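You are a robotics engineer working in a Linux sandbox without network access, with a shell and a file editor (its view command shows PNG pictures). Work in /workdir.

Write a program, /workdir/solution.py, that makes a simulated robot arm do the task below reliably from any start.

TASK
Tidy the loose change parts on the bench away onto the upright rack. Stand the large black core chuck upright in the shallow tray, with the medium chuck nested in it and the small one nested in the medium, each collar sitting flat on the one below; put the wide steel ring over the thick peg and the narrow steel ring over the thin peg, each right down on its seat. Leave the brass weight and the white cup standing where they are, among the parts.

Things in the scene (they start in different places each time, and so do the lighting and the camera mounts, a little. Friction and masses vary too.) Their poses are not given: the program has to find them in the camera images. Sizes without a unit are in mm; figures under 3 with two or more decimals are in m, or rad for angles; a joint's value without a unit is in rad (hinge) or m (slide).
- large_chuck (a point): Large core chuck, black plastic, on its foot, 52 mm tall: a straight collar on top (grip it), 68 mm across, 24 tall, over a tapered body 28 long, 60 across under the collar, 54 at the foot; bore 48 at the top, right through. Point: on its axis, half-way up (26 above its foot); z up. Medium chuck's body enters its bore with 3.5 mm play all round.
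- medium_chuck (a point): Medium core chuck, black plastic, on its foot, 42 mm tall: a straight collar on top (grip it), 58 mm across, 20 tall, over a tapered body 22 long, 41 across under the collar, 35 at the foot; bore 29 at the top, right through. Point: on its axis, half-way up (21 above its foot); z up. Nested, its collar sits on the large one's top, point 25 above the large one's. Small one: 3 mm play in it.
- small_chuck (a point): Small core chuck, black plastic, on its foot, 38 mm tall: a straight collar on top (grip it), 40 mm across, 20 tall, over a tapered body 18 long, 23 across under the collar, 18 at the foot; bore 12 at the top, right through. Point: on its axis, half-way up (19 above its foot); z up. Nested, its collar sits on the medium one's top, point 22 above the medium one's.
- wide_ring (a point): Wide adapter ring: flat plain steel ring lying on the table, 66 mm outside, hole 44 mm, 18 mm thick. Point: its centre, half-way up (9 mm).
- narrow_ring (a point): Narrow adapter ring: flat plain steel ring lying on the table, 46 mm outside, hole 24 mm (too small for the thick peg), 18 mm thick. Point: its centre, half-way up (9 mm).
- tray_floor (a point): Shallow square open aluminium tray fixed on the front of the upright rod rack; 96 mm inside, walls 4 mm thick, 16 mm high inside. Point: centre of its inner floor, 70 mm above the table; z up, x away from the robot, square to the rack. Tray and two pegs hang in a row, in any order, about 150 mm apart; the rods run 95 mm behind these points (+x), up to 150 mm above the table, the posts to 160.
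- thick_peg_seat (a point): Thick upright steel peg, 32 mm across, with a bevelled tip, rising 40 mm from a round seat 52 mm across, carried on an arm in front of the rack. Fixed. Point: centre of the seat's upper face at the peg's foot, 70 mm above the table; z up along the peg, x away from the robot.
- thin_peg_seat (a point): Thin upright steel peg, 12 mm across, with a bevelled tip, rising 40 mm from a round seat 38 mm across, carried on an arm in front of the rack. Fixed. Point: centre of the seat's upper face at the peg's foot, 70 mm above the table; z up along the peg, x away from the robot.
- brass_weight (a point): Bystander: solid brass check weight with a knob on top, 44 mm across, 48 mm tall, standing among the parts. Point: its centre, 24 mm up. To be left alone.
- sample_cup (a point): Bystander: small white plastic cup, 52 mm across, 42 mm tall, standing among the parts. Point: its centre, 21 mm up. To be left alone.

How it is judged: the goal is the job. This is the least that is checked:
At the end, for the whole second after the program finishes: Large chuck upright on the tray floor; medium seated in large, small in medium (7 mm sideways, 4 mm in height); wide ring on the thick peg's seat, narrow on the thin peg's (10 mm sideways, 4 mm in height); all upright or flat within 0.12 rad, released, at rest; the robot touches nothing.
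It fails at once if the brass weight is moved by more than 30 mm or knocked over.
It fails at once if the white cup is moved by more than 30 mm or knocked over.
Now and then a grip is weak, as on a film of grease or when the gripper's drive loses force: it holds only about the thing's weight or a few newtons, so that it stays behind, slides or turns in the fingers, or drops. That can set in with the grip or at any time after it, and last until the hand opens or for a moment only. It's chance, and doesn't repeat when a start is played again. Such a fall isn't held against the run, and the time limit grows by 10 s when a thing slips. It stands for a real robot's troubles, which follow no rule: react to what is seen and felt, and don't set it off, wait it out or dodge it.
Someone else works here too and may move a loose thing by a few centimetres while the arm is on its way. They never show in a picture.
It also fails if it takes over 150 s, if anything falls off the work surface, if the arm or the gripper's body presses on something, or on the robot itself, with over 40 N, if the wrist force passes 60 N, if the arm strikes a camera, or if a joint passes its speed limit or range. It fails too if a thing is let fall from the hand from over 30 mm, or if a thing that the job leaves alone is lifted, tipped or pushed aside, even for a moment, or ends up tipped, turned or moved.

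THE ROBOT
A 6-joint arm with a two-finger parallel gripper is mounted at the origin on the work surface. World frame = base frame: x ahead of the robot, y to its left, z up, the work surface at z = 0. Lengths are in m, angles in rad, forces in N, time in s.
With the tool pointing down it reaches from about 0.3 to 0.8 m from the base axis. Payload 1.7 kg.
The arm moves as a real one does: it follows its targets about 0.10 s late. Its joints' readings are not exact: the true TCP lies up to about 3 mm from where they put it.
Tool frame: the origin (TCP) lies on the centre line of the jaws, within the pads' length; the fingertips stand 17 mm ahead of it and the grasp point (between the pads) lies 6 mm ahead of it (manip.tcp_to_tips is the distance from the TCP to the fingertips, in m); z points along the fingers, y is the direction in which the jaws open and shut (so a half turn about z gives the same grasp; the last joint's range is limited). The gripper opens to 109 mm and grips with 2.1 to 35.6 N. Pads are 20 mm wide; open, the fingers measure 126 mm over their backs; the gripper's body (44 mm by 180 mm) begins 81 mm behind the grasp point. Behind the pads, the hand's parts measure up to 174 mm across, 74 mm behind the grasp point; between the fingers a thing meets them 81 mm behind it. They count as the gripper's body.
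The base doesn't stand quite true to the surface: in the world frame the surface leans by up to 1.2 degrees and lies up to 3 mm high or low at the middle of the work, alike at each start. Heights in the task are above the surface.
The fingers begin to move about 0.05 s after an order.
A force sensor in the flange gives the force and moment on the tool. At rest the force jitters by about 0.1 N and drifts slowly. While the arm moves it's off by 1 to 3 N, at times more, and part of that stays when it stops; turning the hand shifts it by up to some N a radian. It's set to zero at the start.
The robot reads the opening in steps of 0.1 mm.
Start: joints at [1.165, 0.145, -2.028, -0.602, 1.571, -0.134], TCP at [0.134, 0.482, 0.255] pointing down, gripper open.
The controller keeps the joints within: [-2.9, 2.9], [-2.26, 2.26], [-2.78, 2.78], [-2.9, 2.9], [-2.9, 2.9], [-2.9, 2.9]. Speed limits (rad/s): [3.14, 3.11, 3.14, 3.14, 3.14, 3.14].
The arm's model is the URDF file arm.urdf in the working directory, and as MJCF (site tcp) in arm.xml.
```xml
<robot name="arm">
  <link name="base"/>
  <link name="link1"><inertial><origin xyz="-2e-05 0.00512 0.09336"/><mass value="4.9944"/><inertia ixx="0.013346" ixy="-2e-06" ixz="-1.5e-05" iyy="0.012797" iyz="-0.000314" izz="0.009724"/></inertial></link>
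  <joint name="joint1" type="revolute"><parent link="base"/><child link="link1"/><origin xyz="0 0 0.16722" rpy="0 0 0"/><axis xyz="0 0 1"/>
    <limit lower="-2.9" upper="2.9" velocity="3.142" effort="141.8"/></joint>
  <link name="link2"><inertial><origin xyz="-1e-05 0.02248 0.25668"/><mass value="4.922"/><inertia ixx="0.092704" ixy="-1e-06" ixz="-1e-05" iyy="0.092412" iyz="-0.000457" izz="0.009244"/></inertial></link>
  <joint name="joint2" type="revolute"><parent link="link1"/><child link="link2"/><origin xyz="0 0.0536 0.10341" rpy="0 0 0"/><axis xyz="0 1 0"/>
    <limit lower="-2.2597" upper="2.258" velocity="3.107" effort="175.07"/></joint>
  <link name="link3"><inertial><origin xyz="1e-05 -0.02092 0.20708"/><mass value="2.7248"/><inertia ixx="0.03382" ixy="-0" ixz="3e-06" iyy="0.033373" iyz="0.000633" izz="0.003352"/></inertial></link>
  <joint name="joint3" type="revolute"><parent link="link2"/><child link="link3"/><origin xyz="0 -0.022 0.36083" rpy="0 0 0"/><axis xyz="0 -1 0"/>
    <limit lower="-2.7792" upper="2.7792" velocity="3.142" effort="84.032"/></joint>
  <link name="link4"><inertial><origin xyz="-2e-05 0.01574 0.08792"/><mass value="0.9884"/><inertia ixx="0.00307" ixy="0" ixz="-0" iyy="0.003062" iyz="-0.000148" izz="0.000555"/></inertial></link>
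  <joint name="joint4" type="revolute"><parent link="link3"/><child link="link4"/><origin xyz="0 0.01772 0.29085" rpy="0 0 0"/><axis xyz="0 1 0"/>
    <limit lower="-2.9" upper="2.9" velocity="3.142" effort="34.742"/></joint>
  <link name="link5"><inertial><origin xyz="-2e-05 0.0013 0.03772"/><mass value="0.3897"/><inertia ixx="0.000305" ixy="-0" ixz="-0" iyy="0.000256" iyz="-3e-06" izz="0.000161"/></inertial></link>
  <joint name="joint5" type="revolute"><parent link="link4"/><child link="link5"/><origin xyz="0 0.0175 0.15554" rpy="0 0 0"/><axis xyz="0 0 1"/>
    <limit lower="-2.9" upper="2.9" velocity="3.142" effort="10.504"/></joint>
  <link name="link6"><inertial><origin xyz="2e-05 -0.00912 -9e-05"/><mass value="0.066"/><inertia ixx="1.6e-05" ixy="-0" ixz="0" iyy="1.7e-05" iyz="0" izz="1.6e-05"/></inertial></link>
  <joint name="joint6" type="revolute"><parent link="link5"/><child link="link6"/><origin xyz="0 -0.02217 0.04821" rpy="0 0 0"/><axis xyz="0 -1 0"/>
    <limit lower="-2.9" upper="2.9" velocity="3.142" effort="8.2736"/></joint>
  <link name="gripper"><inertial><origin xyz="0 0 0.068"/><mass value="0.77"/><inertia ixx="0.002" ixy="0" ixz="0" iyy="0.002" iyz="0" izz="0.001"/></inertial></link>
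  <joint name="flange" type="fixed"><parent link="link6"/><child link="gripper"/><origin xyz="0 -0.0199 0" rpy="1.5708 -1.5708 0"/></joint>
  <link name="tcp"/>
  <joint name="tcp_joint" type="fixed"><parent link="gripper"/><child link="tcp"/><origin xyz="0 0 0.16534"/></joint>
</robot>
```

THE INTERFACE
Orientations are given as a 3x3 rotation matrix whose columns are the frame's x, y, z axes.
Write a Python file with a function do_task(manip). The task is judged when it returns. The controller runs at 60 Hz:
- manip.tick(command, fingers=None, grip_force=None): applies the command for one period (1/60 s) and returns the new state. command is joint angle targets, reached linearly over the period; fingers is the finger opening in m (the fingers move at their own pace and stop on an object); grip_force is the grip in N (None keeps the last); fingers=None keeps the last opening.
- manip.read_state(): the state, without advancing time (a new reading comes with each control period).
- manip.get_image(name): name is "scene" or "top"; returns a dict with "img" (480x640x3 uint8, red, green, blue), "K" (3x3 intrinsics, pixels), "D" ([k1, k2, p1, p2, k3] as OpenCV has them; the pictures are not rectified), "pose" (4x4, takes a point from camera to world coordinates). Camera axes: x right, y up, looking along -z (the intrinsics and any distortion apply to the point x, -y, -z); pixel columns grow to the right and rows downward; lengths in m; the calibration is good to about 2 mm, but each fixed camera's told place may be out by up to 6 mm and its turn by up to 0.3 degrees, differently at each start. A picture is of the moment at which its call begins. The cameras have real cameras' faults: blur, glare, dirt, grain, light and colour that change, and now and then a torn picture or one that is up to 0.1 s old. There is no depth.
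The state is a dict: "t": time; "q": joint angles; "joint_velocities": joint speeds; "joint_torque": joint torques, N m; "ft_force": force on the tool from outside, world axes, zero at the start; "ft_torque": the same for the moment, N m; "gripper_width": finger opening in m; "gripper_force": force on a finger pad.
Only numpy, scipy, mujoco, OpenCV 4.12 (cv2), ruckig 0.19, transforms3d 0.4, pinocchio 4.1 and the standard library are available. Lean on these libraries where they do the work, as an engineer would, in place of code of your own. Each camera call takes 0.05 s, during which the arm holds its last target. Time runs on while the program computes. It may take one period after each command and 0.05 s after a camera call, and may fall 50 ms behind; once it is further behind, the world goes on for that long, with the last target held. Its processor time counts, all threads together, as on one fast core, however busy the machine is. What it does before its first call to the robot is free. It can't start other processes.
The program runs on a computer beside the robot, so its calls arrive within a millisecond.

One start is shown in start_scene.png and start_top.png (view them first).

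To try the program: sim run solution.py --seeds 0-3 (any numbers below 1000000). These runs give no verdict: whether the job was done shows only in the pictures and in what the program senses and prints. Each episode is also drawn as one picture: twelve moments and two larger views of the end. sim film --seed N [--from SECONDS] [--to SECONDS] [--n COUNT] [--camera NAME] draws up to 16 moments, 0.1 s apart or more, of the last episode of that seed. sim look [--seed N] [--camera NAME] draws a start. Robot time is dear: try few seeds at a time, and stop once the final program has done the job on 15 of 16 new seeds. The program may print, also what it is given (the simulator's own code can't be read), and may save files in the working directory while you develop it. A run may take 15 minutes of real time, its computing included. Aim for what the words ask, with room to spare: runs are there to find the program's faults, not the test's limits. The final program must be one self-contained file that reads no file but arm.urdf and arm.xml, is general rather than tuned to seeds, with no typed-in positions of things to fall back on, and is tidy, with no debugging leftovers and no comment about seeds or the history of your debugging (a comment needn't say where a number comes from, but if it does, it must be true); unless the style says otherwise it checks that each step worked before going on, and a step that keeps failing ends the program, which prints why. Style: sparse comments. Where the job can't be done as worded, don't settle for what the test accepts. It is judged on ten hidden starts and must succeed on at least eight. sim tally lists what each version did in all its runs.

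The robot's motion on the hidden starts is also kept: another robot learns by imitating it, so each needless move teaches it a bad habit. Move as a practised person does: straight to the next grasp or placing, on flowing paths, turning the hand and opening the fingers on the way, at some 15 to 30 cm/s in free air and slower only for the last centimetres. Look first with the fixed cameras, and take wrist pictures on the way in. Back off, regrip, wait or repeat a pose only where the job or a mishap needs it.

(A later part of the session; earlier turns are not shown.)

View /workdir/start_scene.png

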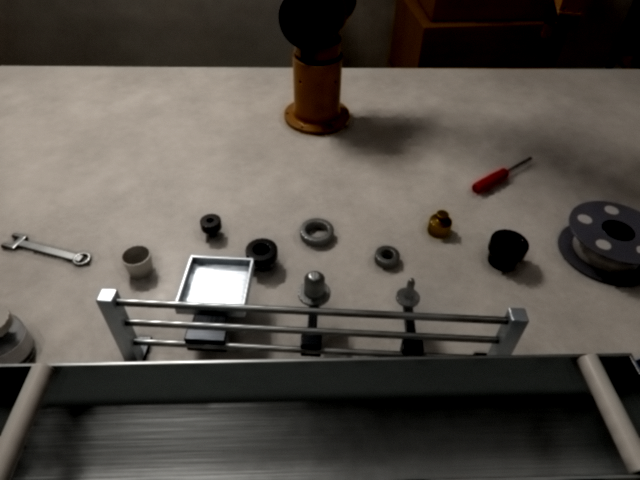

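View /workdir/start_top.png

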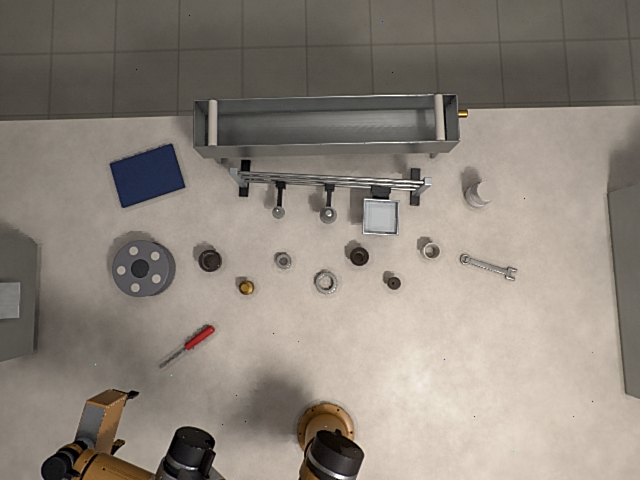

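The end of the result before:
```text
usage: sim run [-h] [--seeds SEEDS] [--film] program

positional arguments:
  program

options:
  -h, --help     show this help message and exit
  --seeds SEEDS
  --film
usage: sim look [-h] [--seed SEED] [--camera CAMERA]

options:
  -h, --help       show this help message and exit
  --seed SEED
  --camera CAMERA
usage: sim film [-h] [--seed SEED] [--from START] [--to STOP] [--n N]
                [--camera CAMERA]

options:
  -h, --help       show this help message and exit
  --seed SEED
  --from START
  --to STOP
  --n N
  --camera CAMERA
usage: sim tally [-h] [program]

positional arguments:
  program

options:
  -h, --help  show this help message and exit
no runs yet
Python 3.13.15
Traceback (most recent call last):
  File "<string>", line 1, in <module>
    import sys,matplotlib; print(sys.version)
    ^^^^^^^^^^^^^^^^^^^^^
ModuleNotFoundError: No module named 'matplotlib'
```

```bash
cd /workdir; mkdir -p data; cat > cap.py <<'E'
import numpy as np, pickle, os, time
def do_task(manip):
    out={'scene':[],'top':[]}
    for i in range(5):
        for n in out: out[n].append(manip.get_image(n))
    s=manip.read_state()
    print(s, manip.tcp_to_tips, [a for a in dir(manip) if not a.startswith('_')])
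    for n in out: print(n,{k:v for k,v in out[n][0].items() if k!='img'})
    key='%.5f'%out['top'][0]['pose'][0,3]
    print(key)
    pickle.dump(out,open('/workdir/data/cap_%d.pkl'%(time.time()*1000),'wb'))
E
time sim run cap.py --seeds 0-3; ls data pics
```

```text
seed 0: ran (1.8 s)
  peaks (forces smoothed over 0.04 s; joint_speed as a share of its limit): {'wrist_N': 0.07, 'joint_speed': 0.0}
  printed:
    {'t': 0.5, 'q': array([ 1.16499967,  0.14556946, -2.02912172, -0.60192178,  1.57080275,
           -0.13400254]), 'joint_velocities': array([-8.90423869e-04, -4.33772549e-03, -1.05829837e-03, -5.19020219e-04,
           -5.66349655e-05,  2.14773044e-04]), 'joint_torque': array([-6.59867031e-02, -2.71080138e+01,  1.31235811e+01, -3.22025723e+00,
           -8.47085733e-03,  7.80120833e-03]), 'ft_force': array([ 0.03358197, -0.08662901, -0.10305954]), 'ft_torque': array([-0.00471766,  0.00076344, -0.00124708]), 'gripper_force': 0.0, 'gripper_width': 0.10874800000000001} 0.017 ['MotionError', 'get_image', 'read_state', 'tcp_to_tips', 'tick']
    scene {'K': array([[485.46666667,   0.        , 320.16666667],
           [  0.        , 485.46666667, 236.7       ],
           [  0.        ,   0.        ,   1.        ]]), 'D': array([0.0079, 0.    , 0.    , 0.    , 0.    ]), 'pose': array([[ 0.06101501, -0.70663574,  0.70494191,  1.14634764],
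           [ 0.9980473 ,  0.03373166, -0.05257152, -0.03519913],
           [ 0.01337005,  0.70677302,  0.70731403,  0.66842994],
           [ 0.        ,  0.        ,  0.        ,  1.        ]])}
    top {'K': array([[390.11,   0.  , 318.37],
           [  0.  , 389.63, 241.48],
           [  0.  ,   0.  ,   1.  ]]), 'D': array([-5.351e-02,  6.217e-02,  3.000e-05,  8.800e-04, -2.040e-02]), 'pose': array([[-0.00735224,  0.99562283, -0.09317252,  0.45329446],
           [-0.99995655, -0.00785405, -0.0050203 , -0.01082361],
           [-0.00573011,  0.09313156,  0.99563732,  1.20870469],
           [ 0.        ,  0.        ,  0.        ,  1.        ]])}
    0.45329
seed 1: ran (1.8 s)
  peaks (forces smoothed over 0.04 s; joint_speed as a share of its limit): {'wrist_N': 0.07, 'joint_speed': 0.0}
  printed:
    {'t': 0.5, 'q': array([ 1.16499927,  0.14557354, -2.02912899, -0.60191475,  1.57080316,
           -0.13399652]), 'joint_velocities': array([-1.51905730e-04, -3.52403000e-03, -1.07493316e-03,  1.39173078e-03,
           -3.79367239e-04,  3.67470044e-05]), 'joint_torque': array([ -0.08964345, -27.15555364,  12.92376474,  -3.182263  ,
             0.02921373,  -0.03574805]), 'ft_force': array([ 0.16279364, -0.01372422,  0.13489167]), 'ft_torque': array([ 0.00979042, -0.00684388, -0.00085244]), 'gripper_force': 0.0, 'gripper_width': 0.10874800000000001} 0.017 ['MotionError', 'get_image', 'read_state', 'tcp_to_tips', 'tick']
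    scene {'K': array([[485.46666667,   0.        , 320.16666667],
           [  0.        , 485.46666667, 236.7       ],
           [  0.        ,   0.        ,   1.        ]]), 'D': array([0.0079, 0.    , 0.    , 0.    , 0.    ]), 'pose': array([[ 0.11022741, -0.68164097,  0.72333637,  1.1489861 ],
           [ 0.99379224,  0.06455761, -0.09060519, -0.05631347],
           [ 0.01506334,  0.72883325,  0.68452553,  0.62987889],
           [ 0.        ,  0.        ,  0.        ,  1.        ]])}
    top {'K': array([[390.11,   0.  , 318.37],
           [  0.  , 389.63, 241.48],
           [  0.  ,   0.  ,   1.  ]]), 'D': array([-5.351e-02,  6.217e-02,  3.000e-05,  8.800e-04, -2.040e-02]), 'pose': array([[-2.01153430e-02,  9.94512348e-01, -1.02667243e-01,
             4.35873589e-01],
           [-9.99741543e-01, -2.10959206e-02, -8.47407070e-03,
            -4.15597044e-04],
           [-1.05934280e-02,  1.02470249e-01,  9.94679661e-01,
             1.22991611e+00],
           [ 0.00000000e+00,  0.00000000e+00,  0.00000000e+00,
             1.00000000e+00]])}
    0.43587
seed 2: ran (1.8 s)
  peaks (forces smoothed over 0.04 s; joint_speed as a share of its limit): {'wrist_N': 0.07, 'joint_speed': 0.0}
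  printed:
    {'t': 0.5, 'q': array([ 1.16499842,  0.14557538, -2.02912557, -0.60191908,  1.57080198,
           -0.13400052]), 'joint_velocities': array([ 0.00037298, -0.00414767, -0.00157048,  0.00079377,  0.00035298,
            0.00049509]), 'joint_torque': array([ -0.13040046, -27.1791632 ,  12.97394887,  -3.3344418 ,
            -0.04464975,   0.03810487]), 'ft_force': array([-0.14227209, -0.00301842, -0.24381935]), 'ft_torque': array([ 0.00895557, -0.01587564, -0.00329241]), 'gripper_force': 0.0, 'gripper_width': 0.10874800000000001} 0.017 ['MotionError', 'get_image', 'read_state', 'tcp_to_tips', 'tick']
    scene {'K': array([[485.46666667,   0.        , 320.16666667],
           [  0.        , 485.46666667, 236.7       ],
           [  0.        ,   0.        ,   1.        ]]), 'D': array([0.0079, 0.    , 0.    , 0.    , 0.    ]), 'pose': array([[ 0.04836994, -0.69917179,  0.71331561,  1.16559857],
           [ 0.99879765,  0.03955991, -0.02895297, -0.02893131],
           [-0.0079756 ,  0.71385841,  0.70024464,  0.65416988],
           [ 0.        ,  0.        ,  0.        ,  1.        ]])}
    top {'K': array([[390.11,   0.  , 318.37],
           [  0.  , 389.63, 241.48],
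           [  0.  ,   0.  ,   1.  ]]), 'D': array([-5.351e-02,  6.217e-02,  3.000e-05,  8.800e-04, -2.040e-02]), 'pose': array([[ 0.01464691,  0.99506275, -0.09816106,  0.44732455],
           [-0.99972403,  0.01637696,  0.01684205,  0.01649804],
           [ 0.01836648,  0.09788729,  0.99502802,  1.23531125],
           [ 0.        ,  0.        ,  0.        ,  1.        ]])}
    0.44732
seed 3: ran (1.8 s)
  peaks (forces smoothed over 0.04 s; joint_speed as a share of its limit): {'wrist_N': 0.07, 'joint_speed': 0.0}
  printed:
    {'t': 0.5, 'q': array([ 1.1649983 ,  0.14556615, -2.02912711, -0.60192207,  1.5708053 ,
           -0.13399882]), 'joint_velocities': array([-1.42722764e-04, -4.17004022e-03, -3.62487393e-04, -4.65064099e-05,
            3.73581819e-05,  2.97726279e-04]), 'joint_torque': array([ -0.02786803, -27.22675001,  12.91591493,  -3.17558951,
             0.0344165 ,  -0.04121227]), 'ft_force': array([-0.04562848, -0.09806976, -0.30782525]), 'ft_torque': array([ 0.00273386, -0.00842156,  0.00670915]), 'gripper_force': 0.0, 'gripper_width': 0.10874800000000001} 0.017 ['MotionError', 'get_image', 'read_state', 'tcp_to_tips', 'tick']
    scene {'K': array([[485.46666667,   0.        , 320.16666667],
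           [  0.        , 485.46666667, 236.7       ],
           [  0.        ,   0.        ,   1.        ]]), 'D': array([0.0079, 0.    , 0.    , 0.    , 0.    ]), 'pose': array([[ 0.06641347, -0.69989687,  0.71114951,  1.1648273 ],
           [ 0.99779071,  0.04535672, -0.04854354, -0.04438151],
           [ 0.00172007,  0.71280231,  0.70136289,  0.65532765],
           [ 0.        ,  0.        ,  0.        ,  1.        ]])}
    top {'K': array([[390.11,   0.  , 318.37],
           [  0.  , 389.63, 241.48],
           [  0.  ,   0.  ,   1.  ]]), 'D': array([-5.351e-02,  6.217e-02,  3.000e-05,  8.800e-04, -2.040e-02]), 'pose': array([[ 2.33277978e-02,  9.97421053e-01, -6.78753029e-02,
             4.60357564e-01],
           [-9.99594556e-01,  2.21621337e-02, -1.78763248e-02,
            -3.06581072e-04],
           [-1.63259612e-02,  6.82647985e-02,  9.97533649e-01,
             1.23603829e+00],
           [ 0.00000000e+00,  0.00000000e+00,  0.00000000e+00,
             1.00000000e+00]])}
    0.46036
4 run
data:
cap_1799214491703.pkl
cap_1799214491815.pkl
cap_1799214492325.pkl
cap_1799214492873.pkl

pics:

real	0m15.588s
user	0m0.029s
sys	0m0.009s
```

```bash
cd /workdir; sed -i '/print/d' cap.py; sim run cap.py --seeds 4-15 >/dev/null; ls data | wc -l; cat > mont.py <<'E'
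import pickle,glob,cv2,numpy as np
fs=sorted(glob.glob('data/cap_*.pkl'))
for k in range(0,16,4):
    rows=[]
    for f in fs[k:k+4]:
        d=pickle.load(open(f,'rb'))
        a=d['top'][0]['img'][130:340,150:490]; b=d['scene'][0]['img'][160:400,40:600]
        rows.append(np.hstack([cv2.resize(a,(777,480),interpolation=cv2.INTER_CUBIC),cv2.resize(b,(1120,480),interpolation=cv2.INTER_CUBIC)]))
    cv2.imwrite(f'pics/m{k}.png',np.vstack(rows)[...,::-1])
E
python mont.py
```

View /workdir/pics/m0.png

View /workdir/pics/m4.png

View /workdir/pics/m8.png

View /workdir/pics/m12.png

```text
16
```

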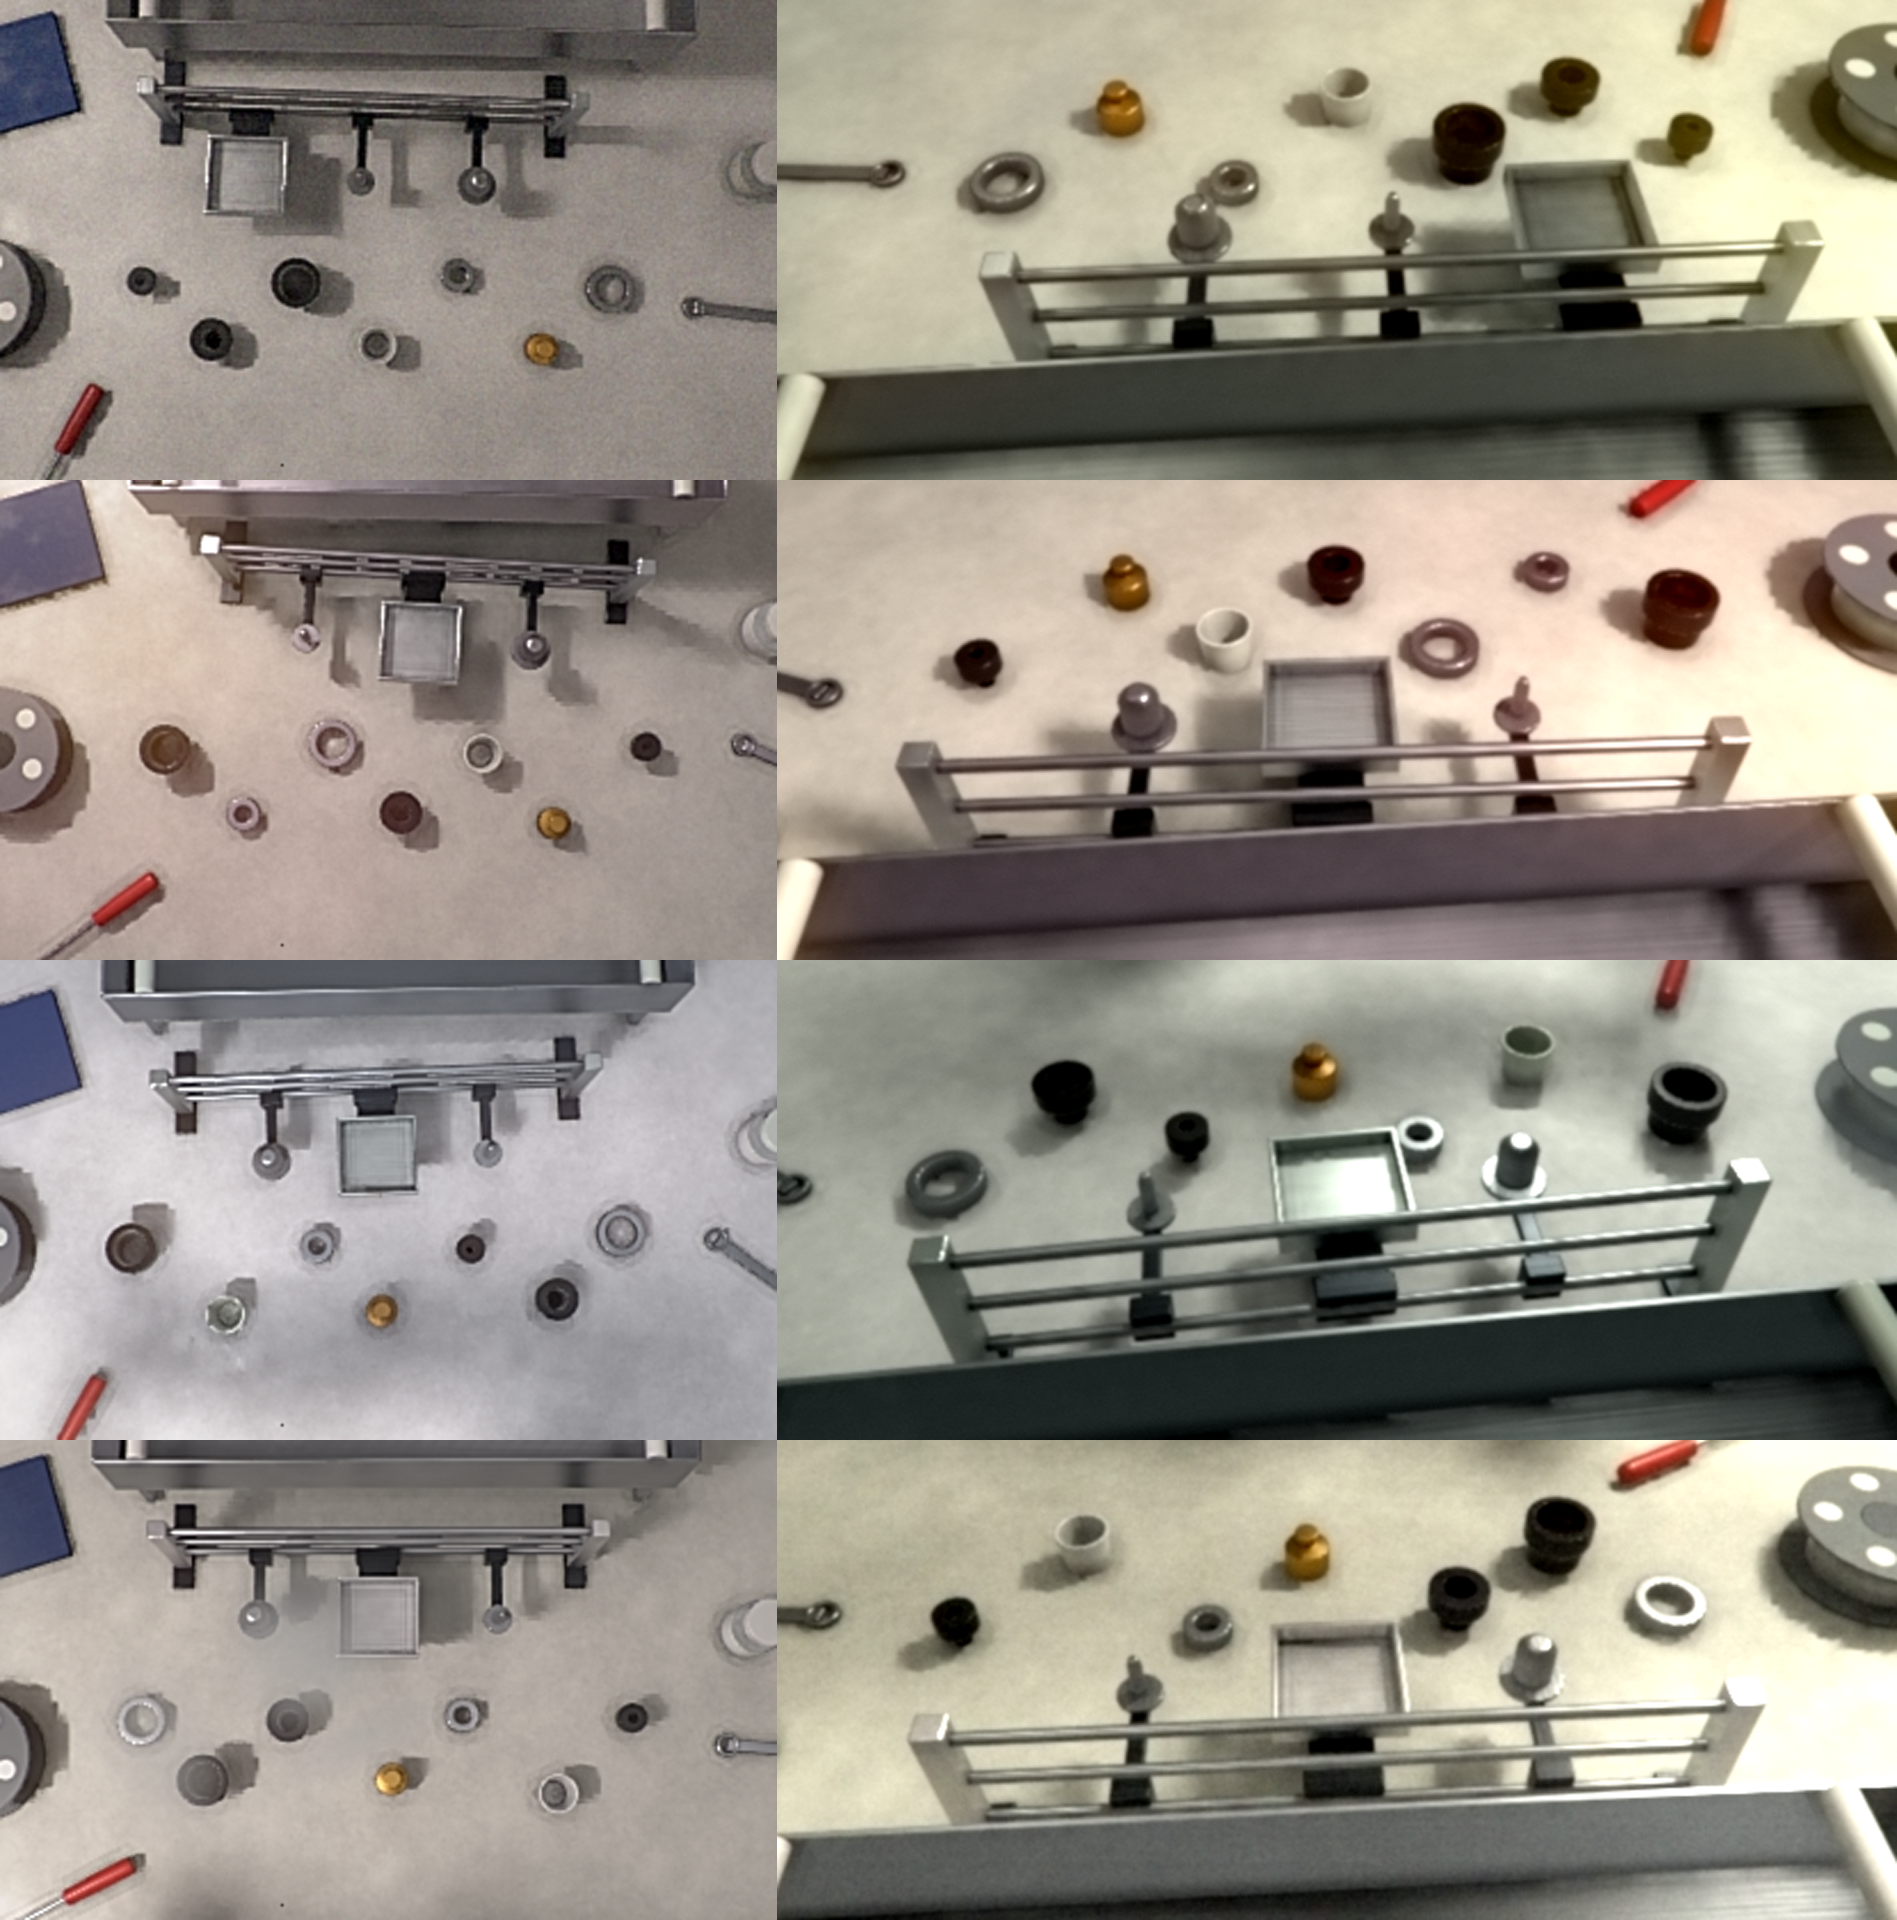

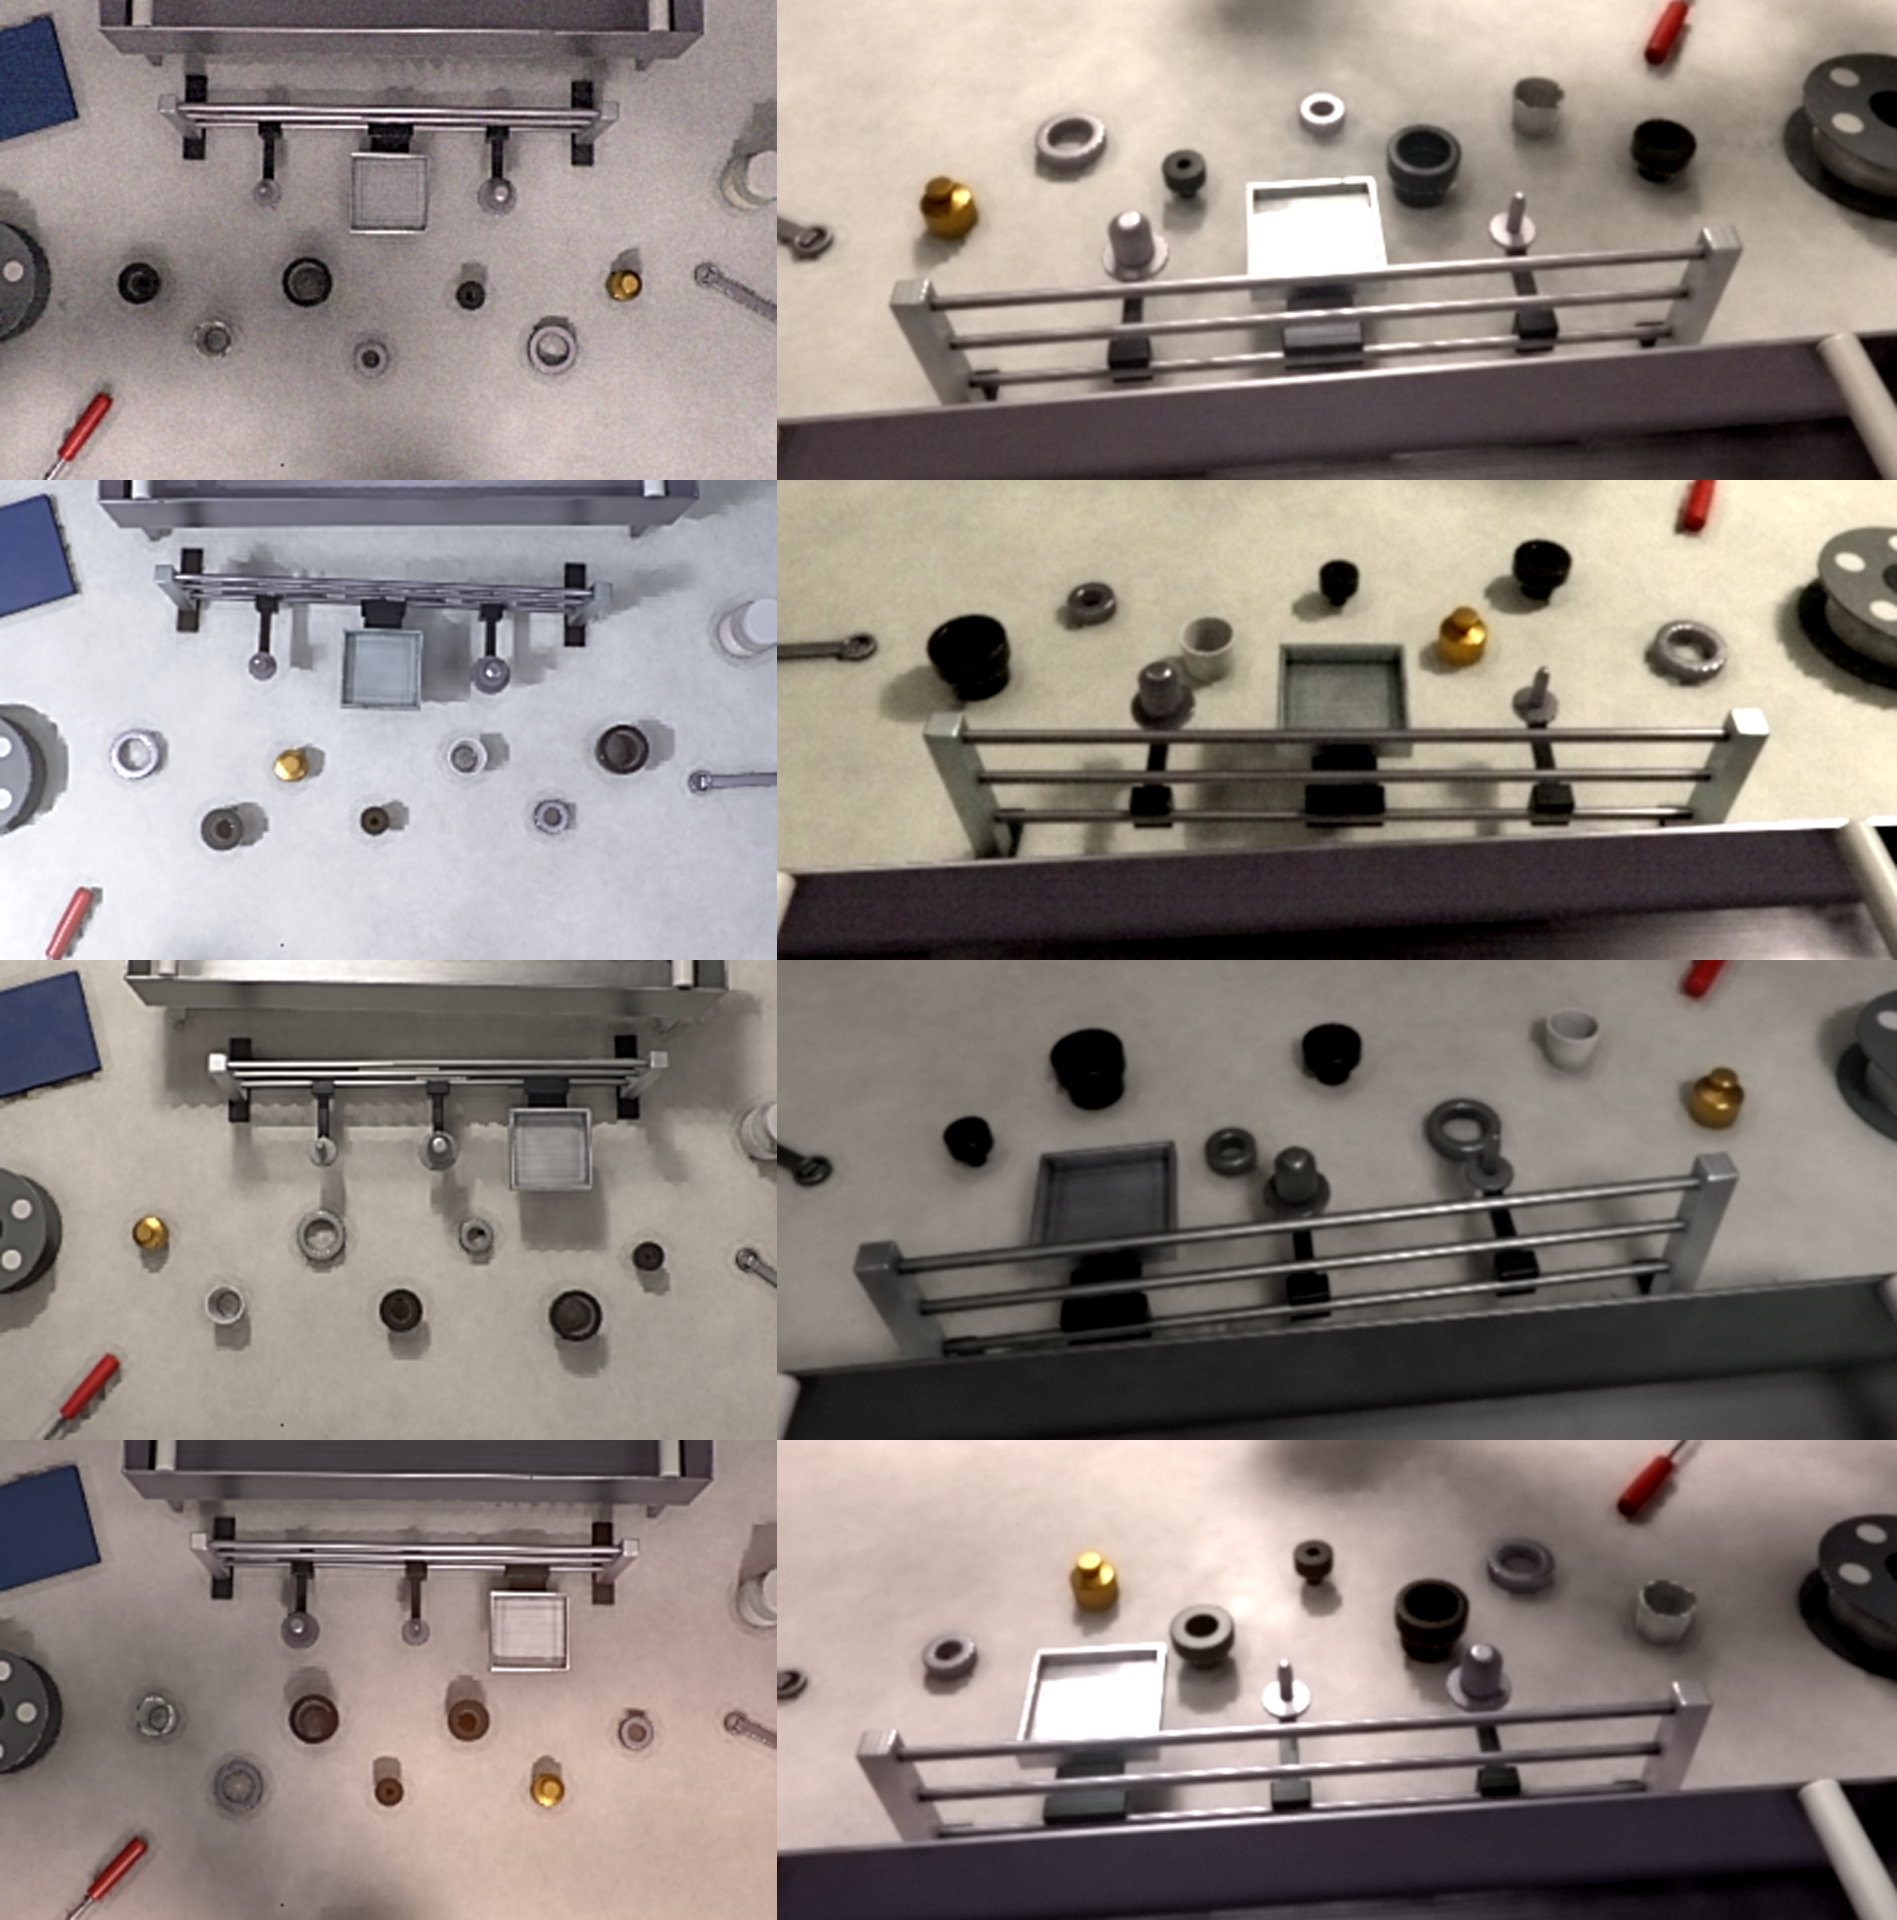

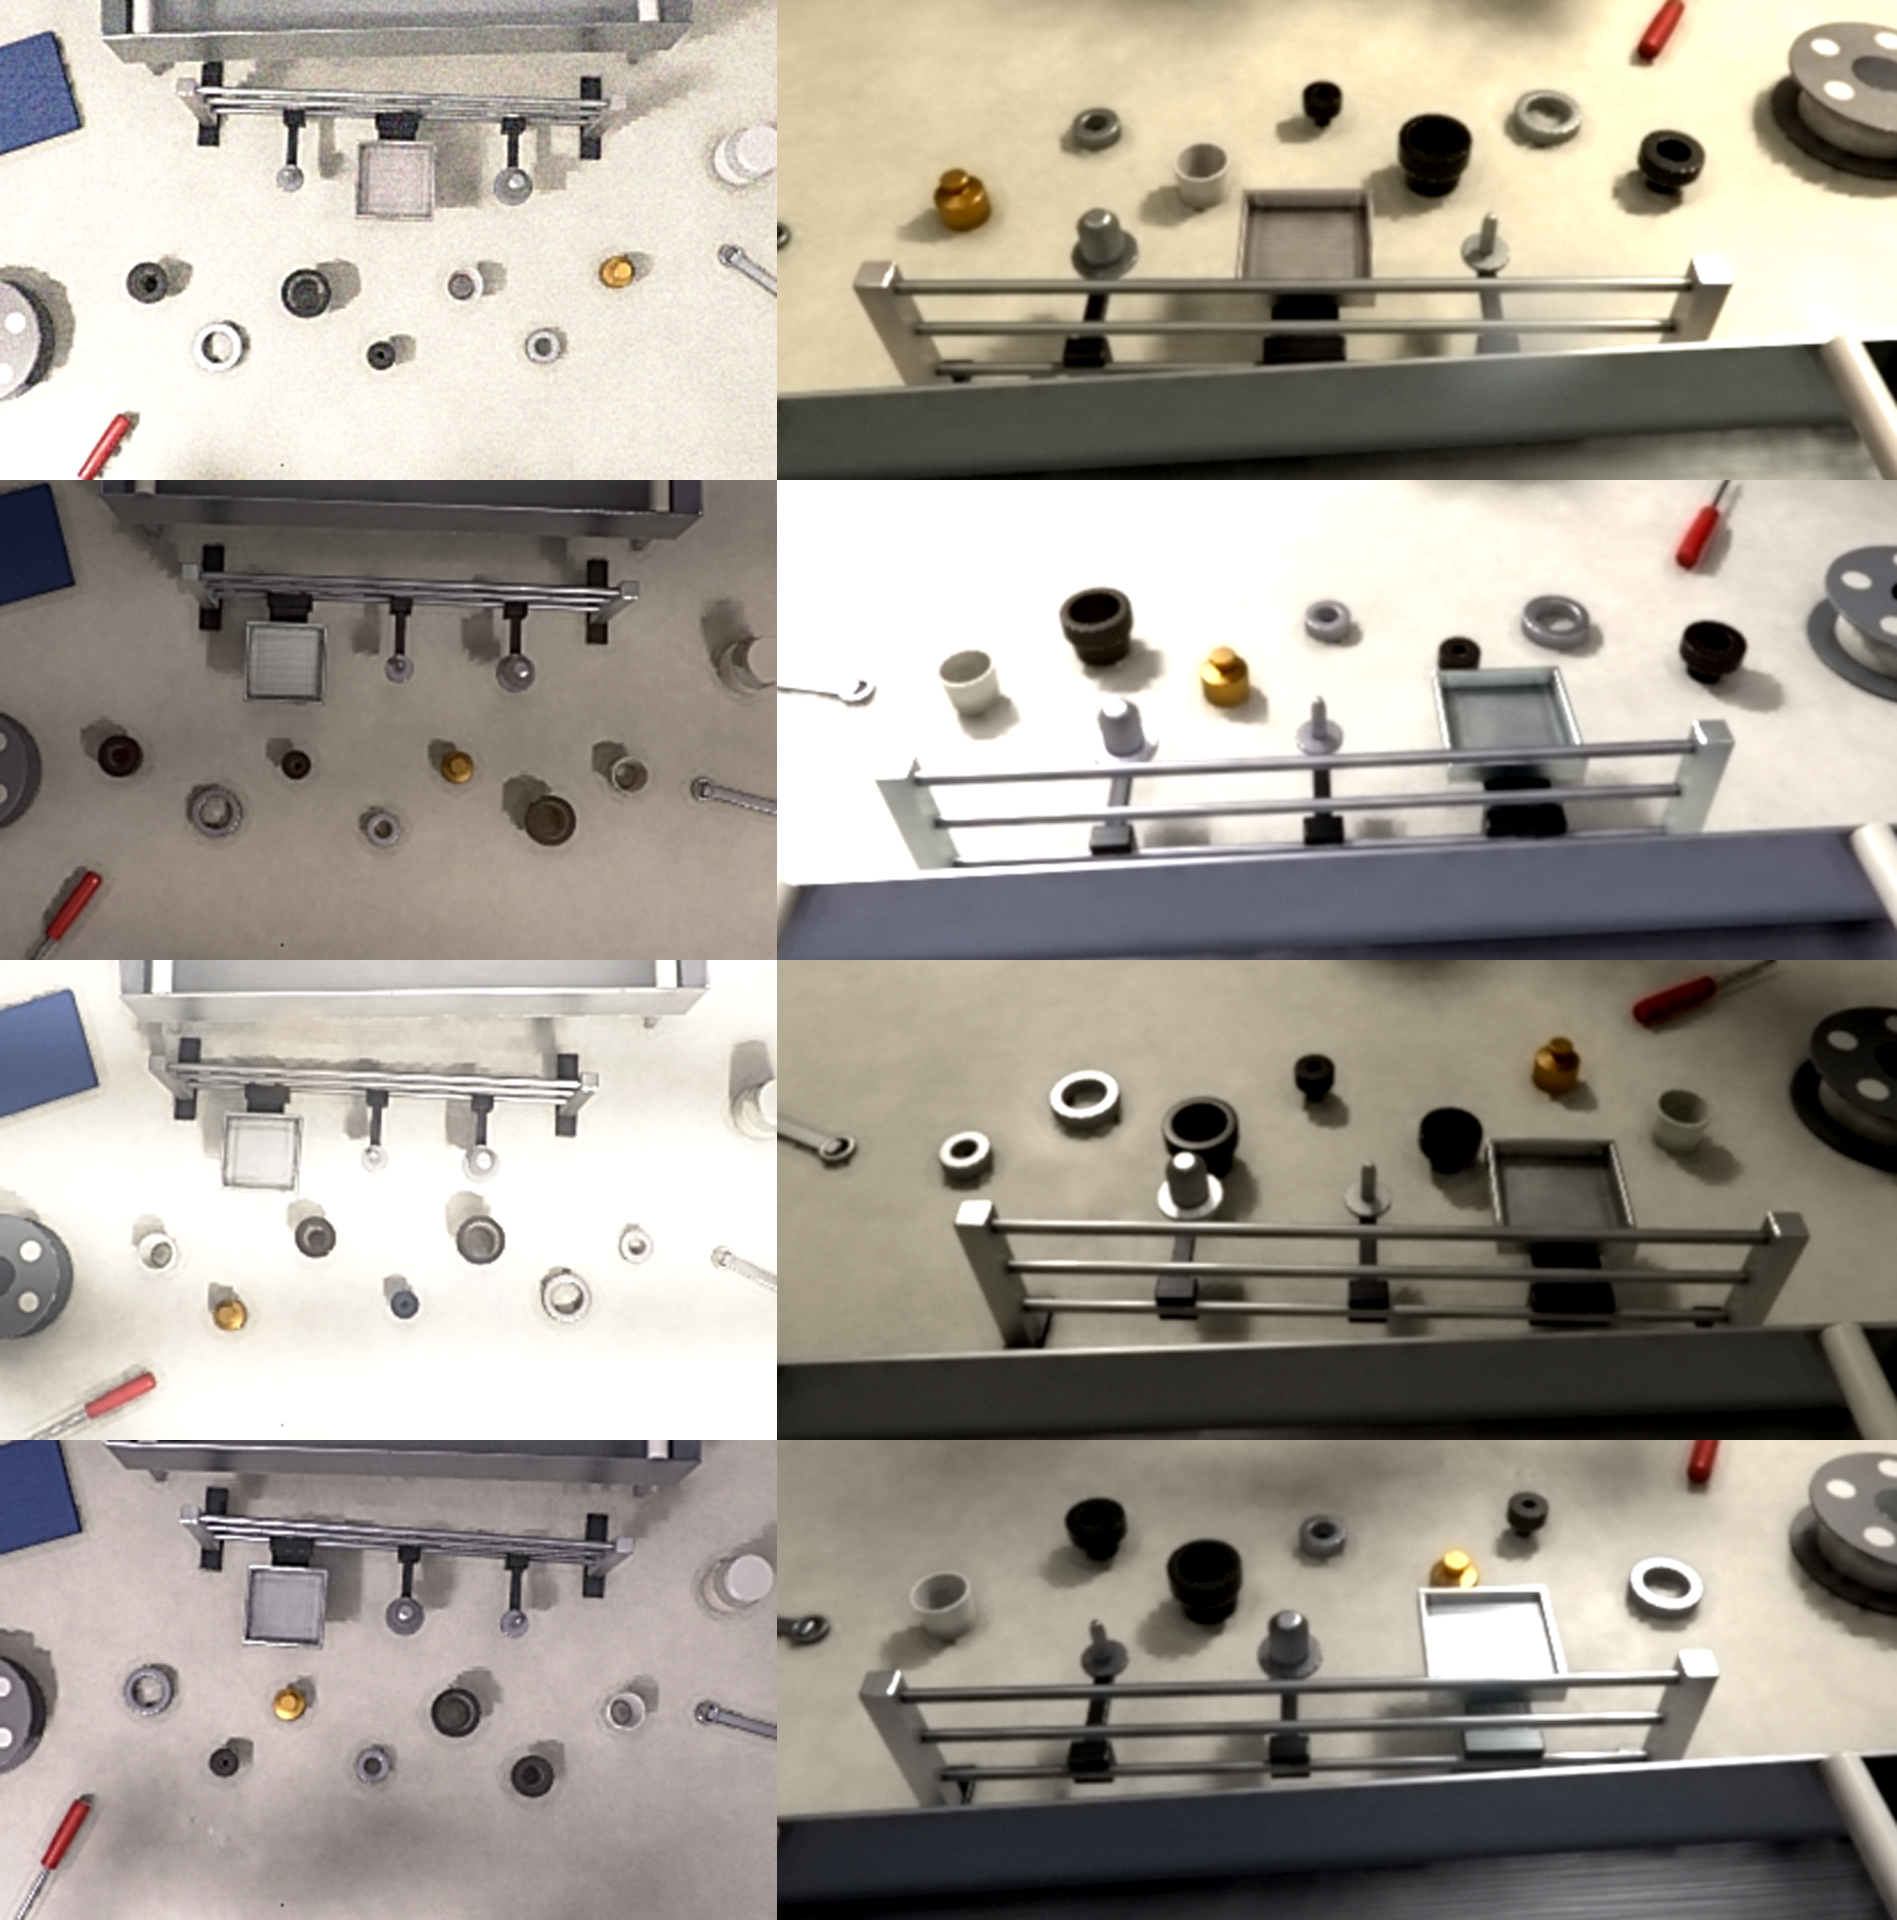

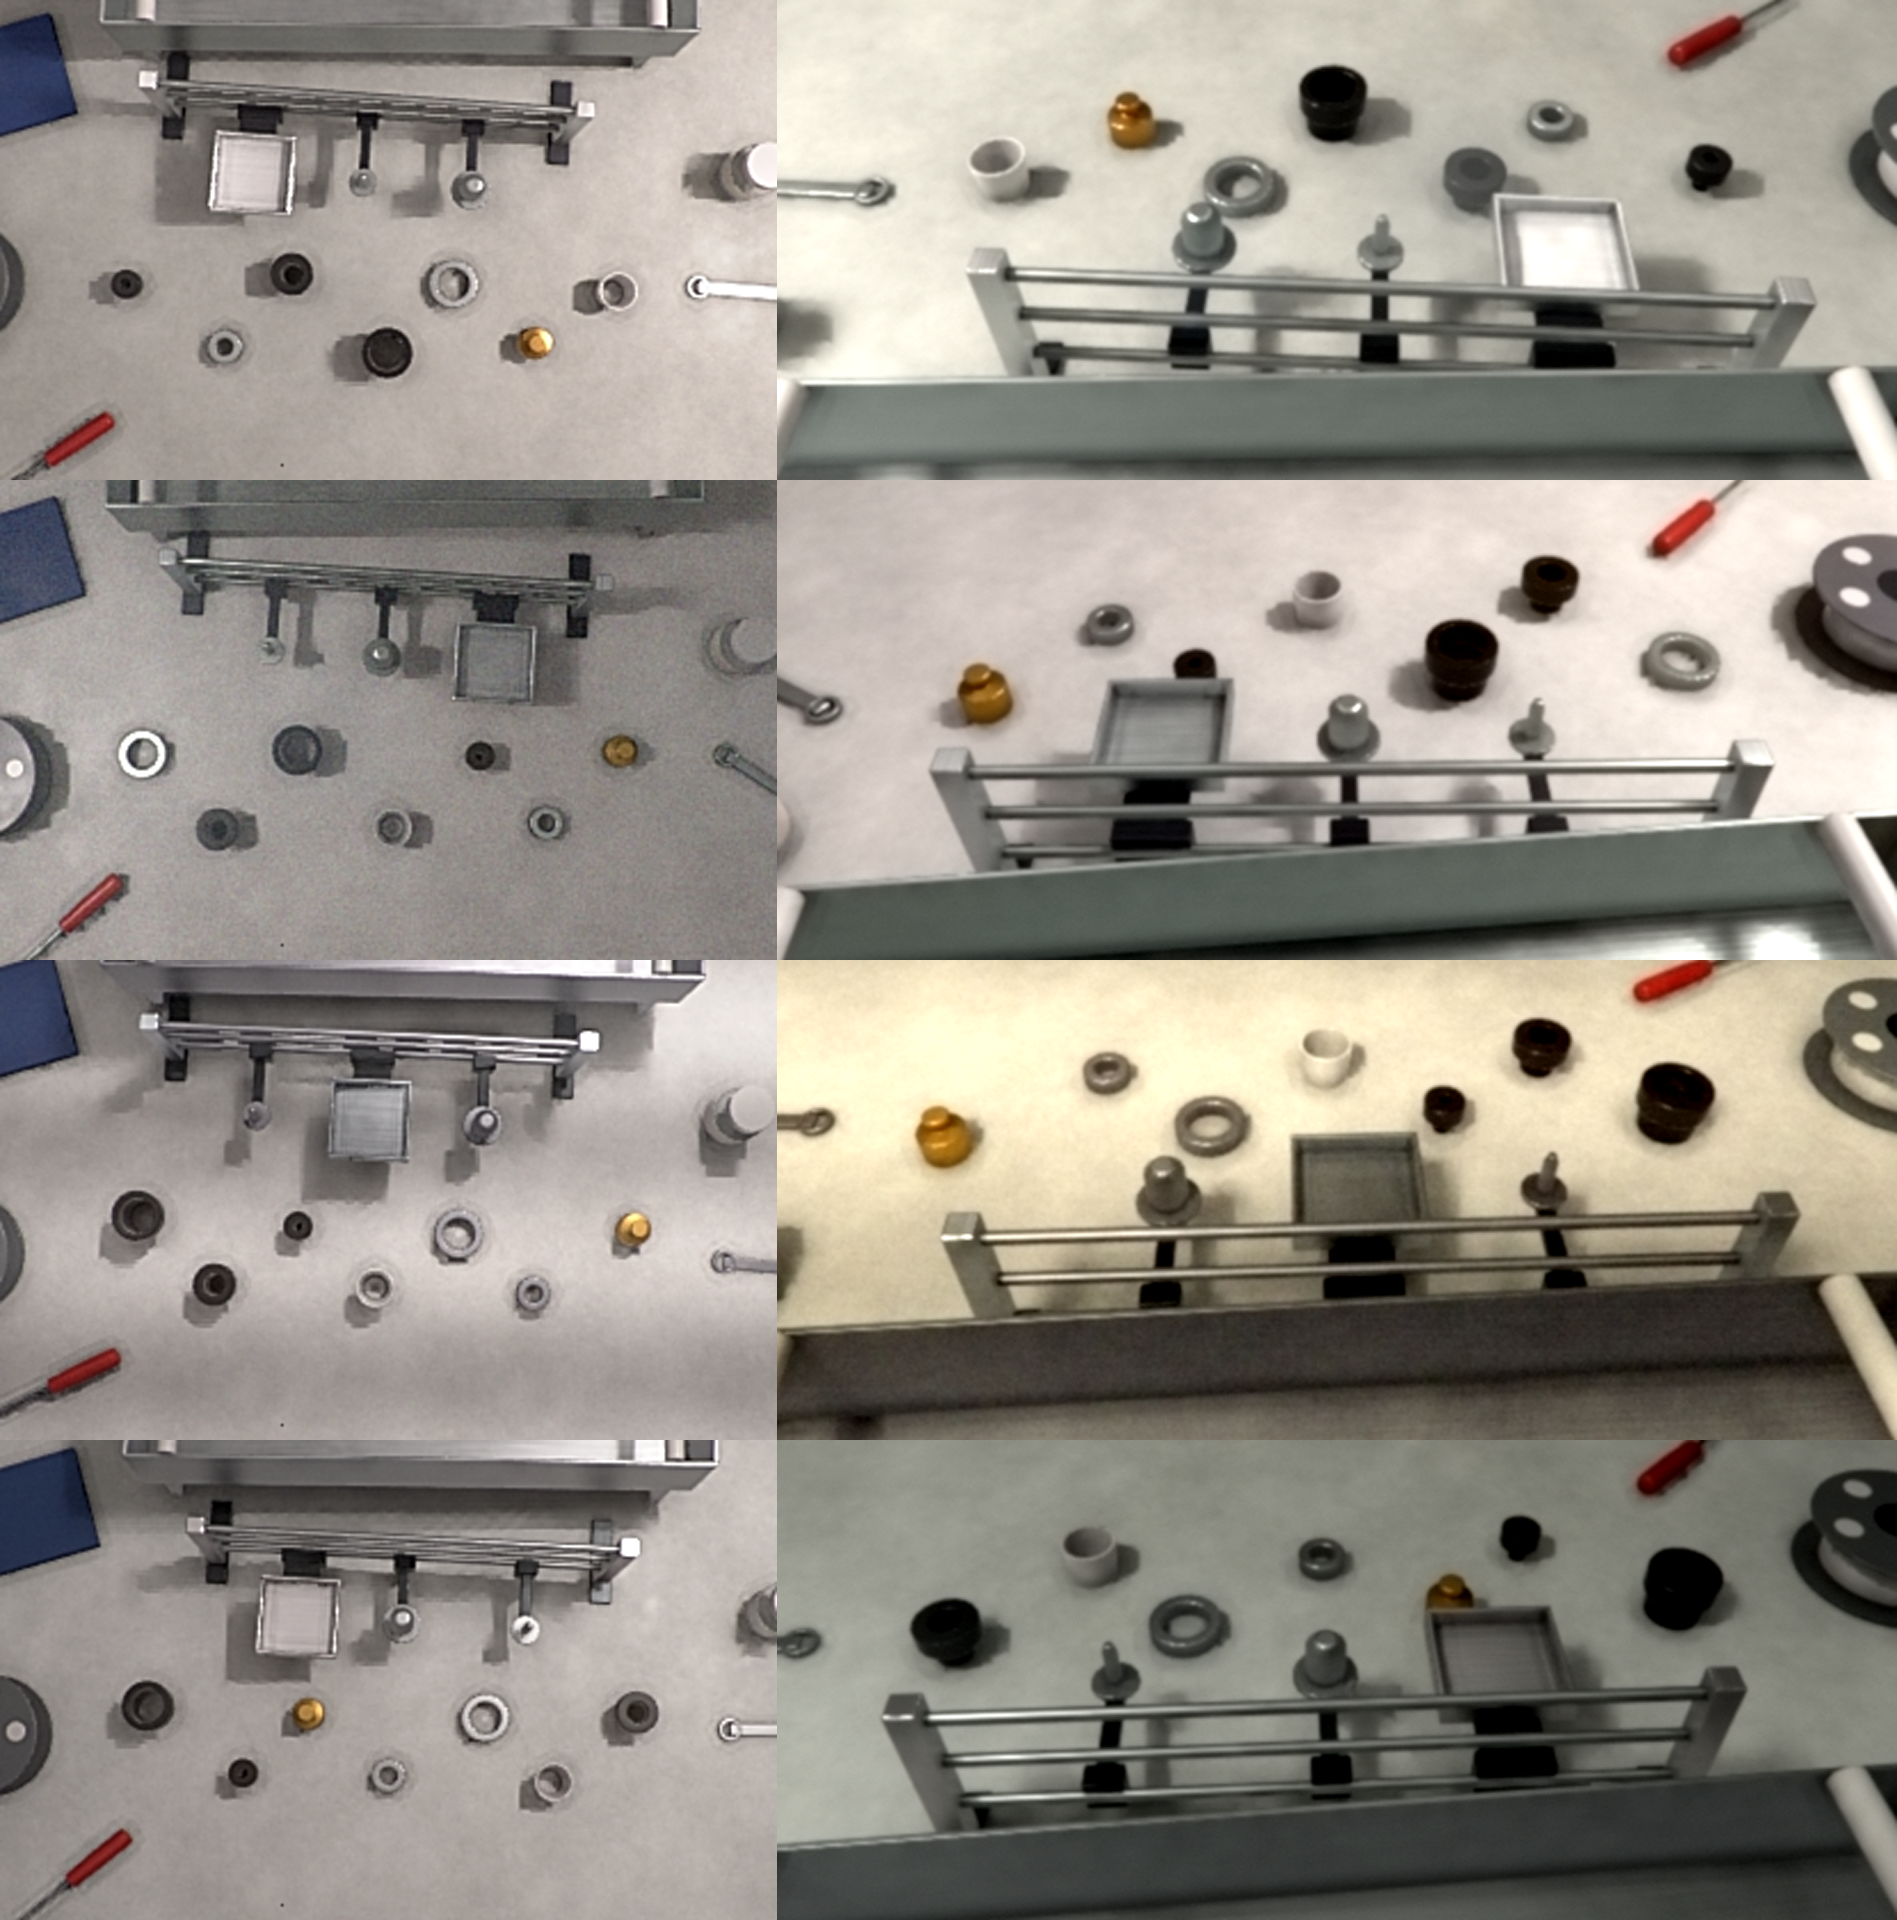

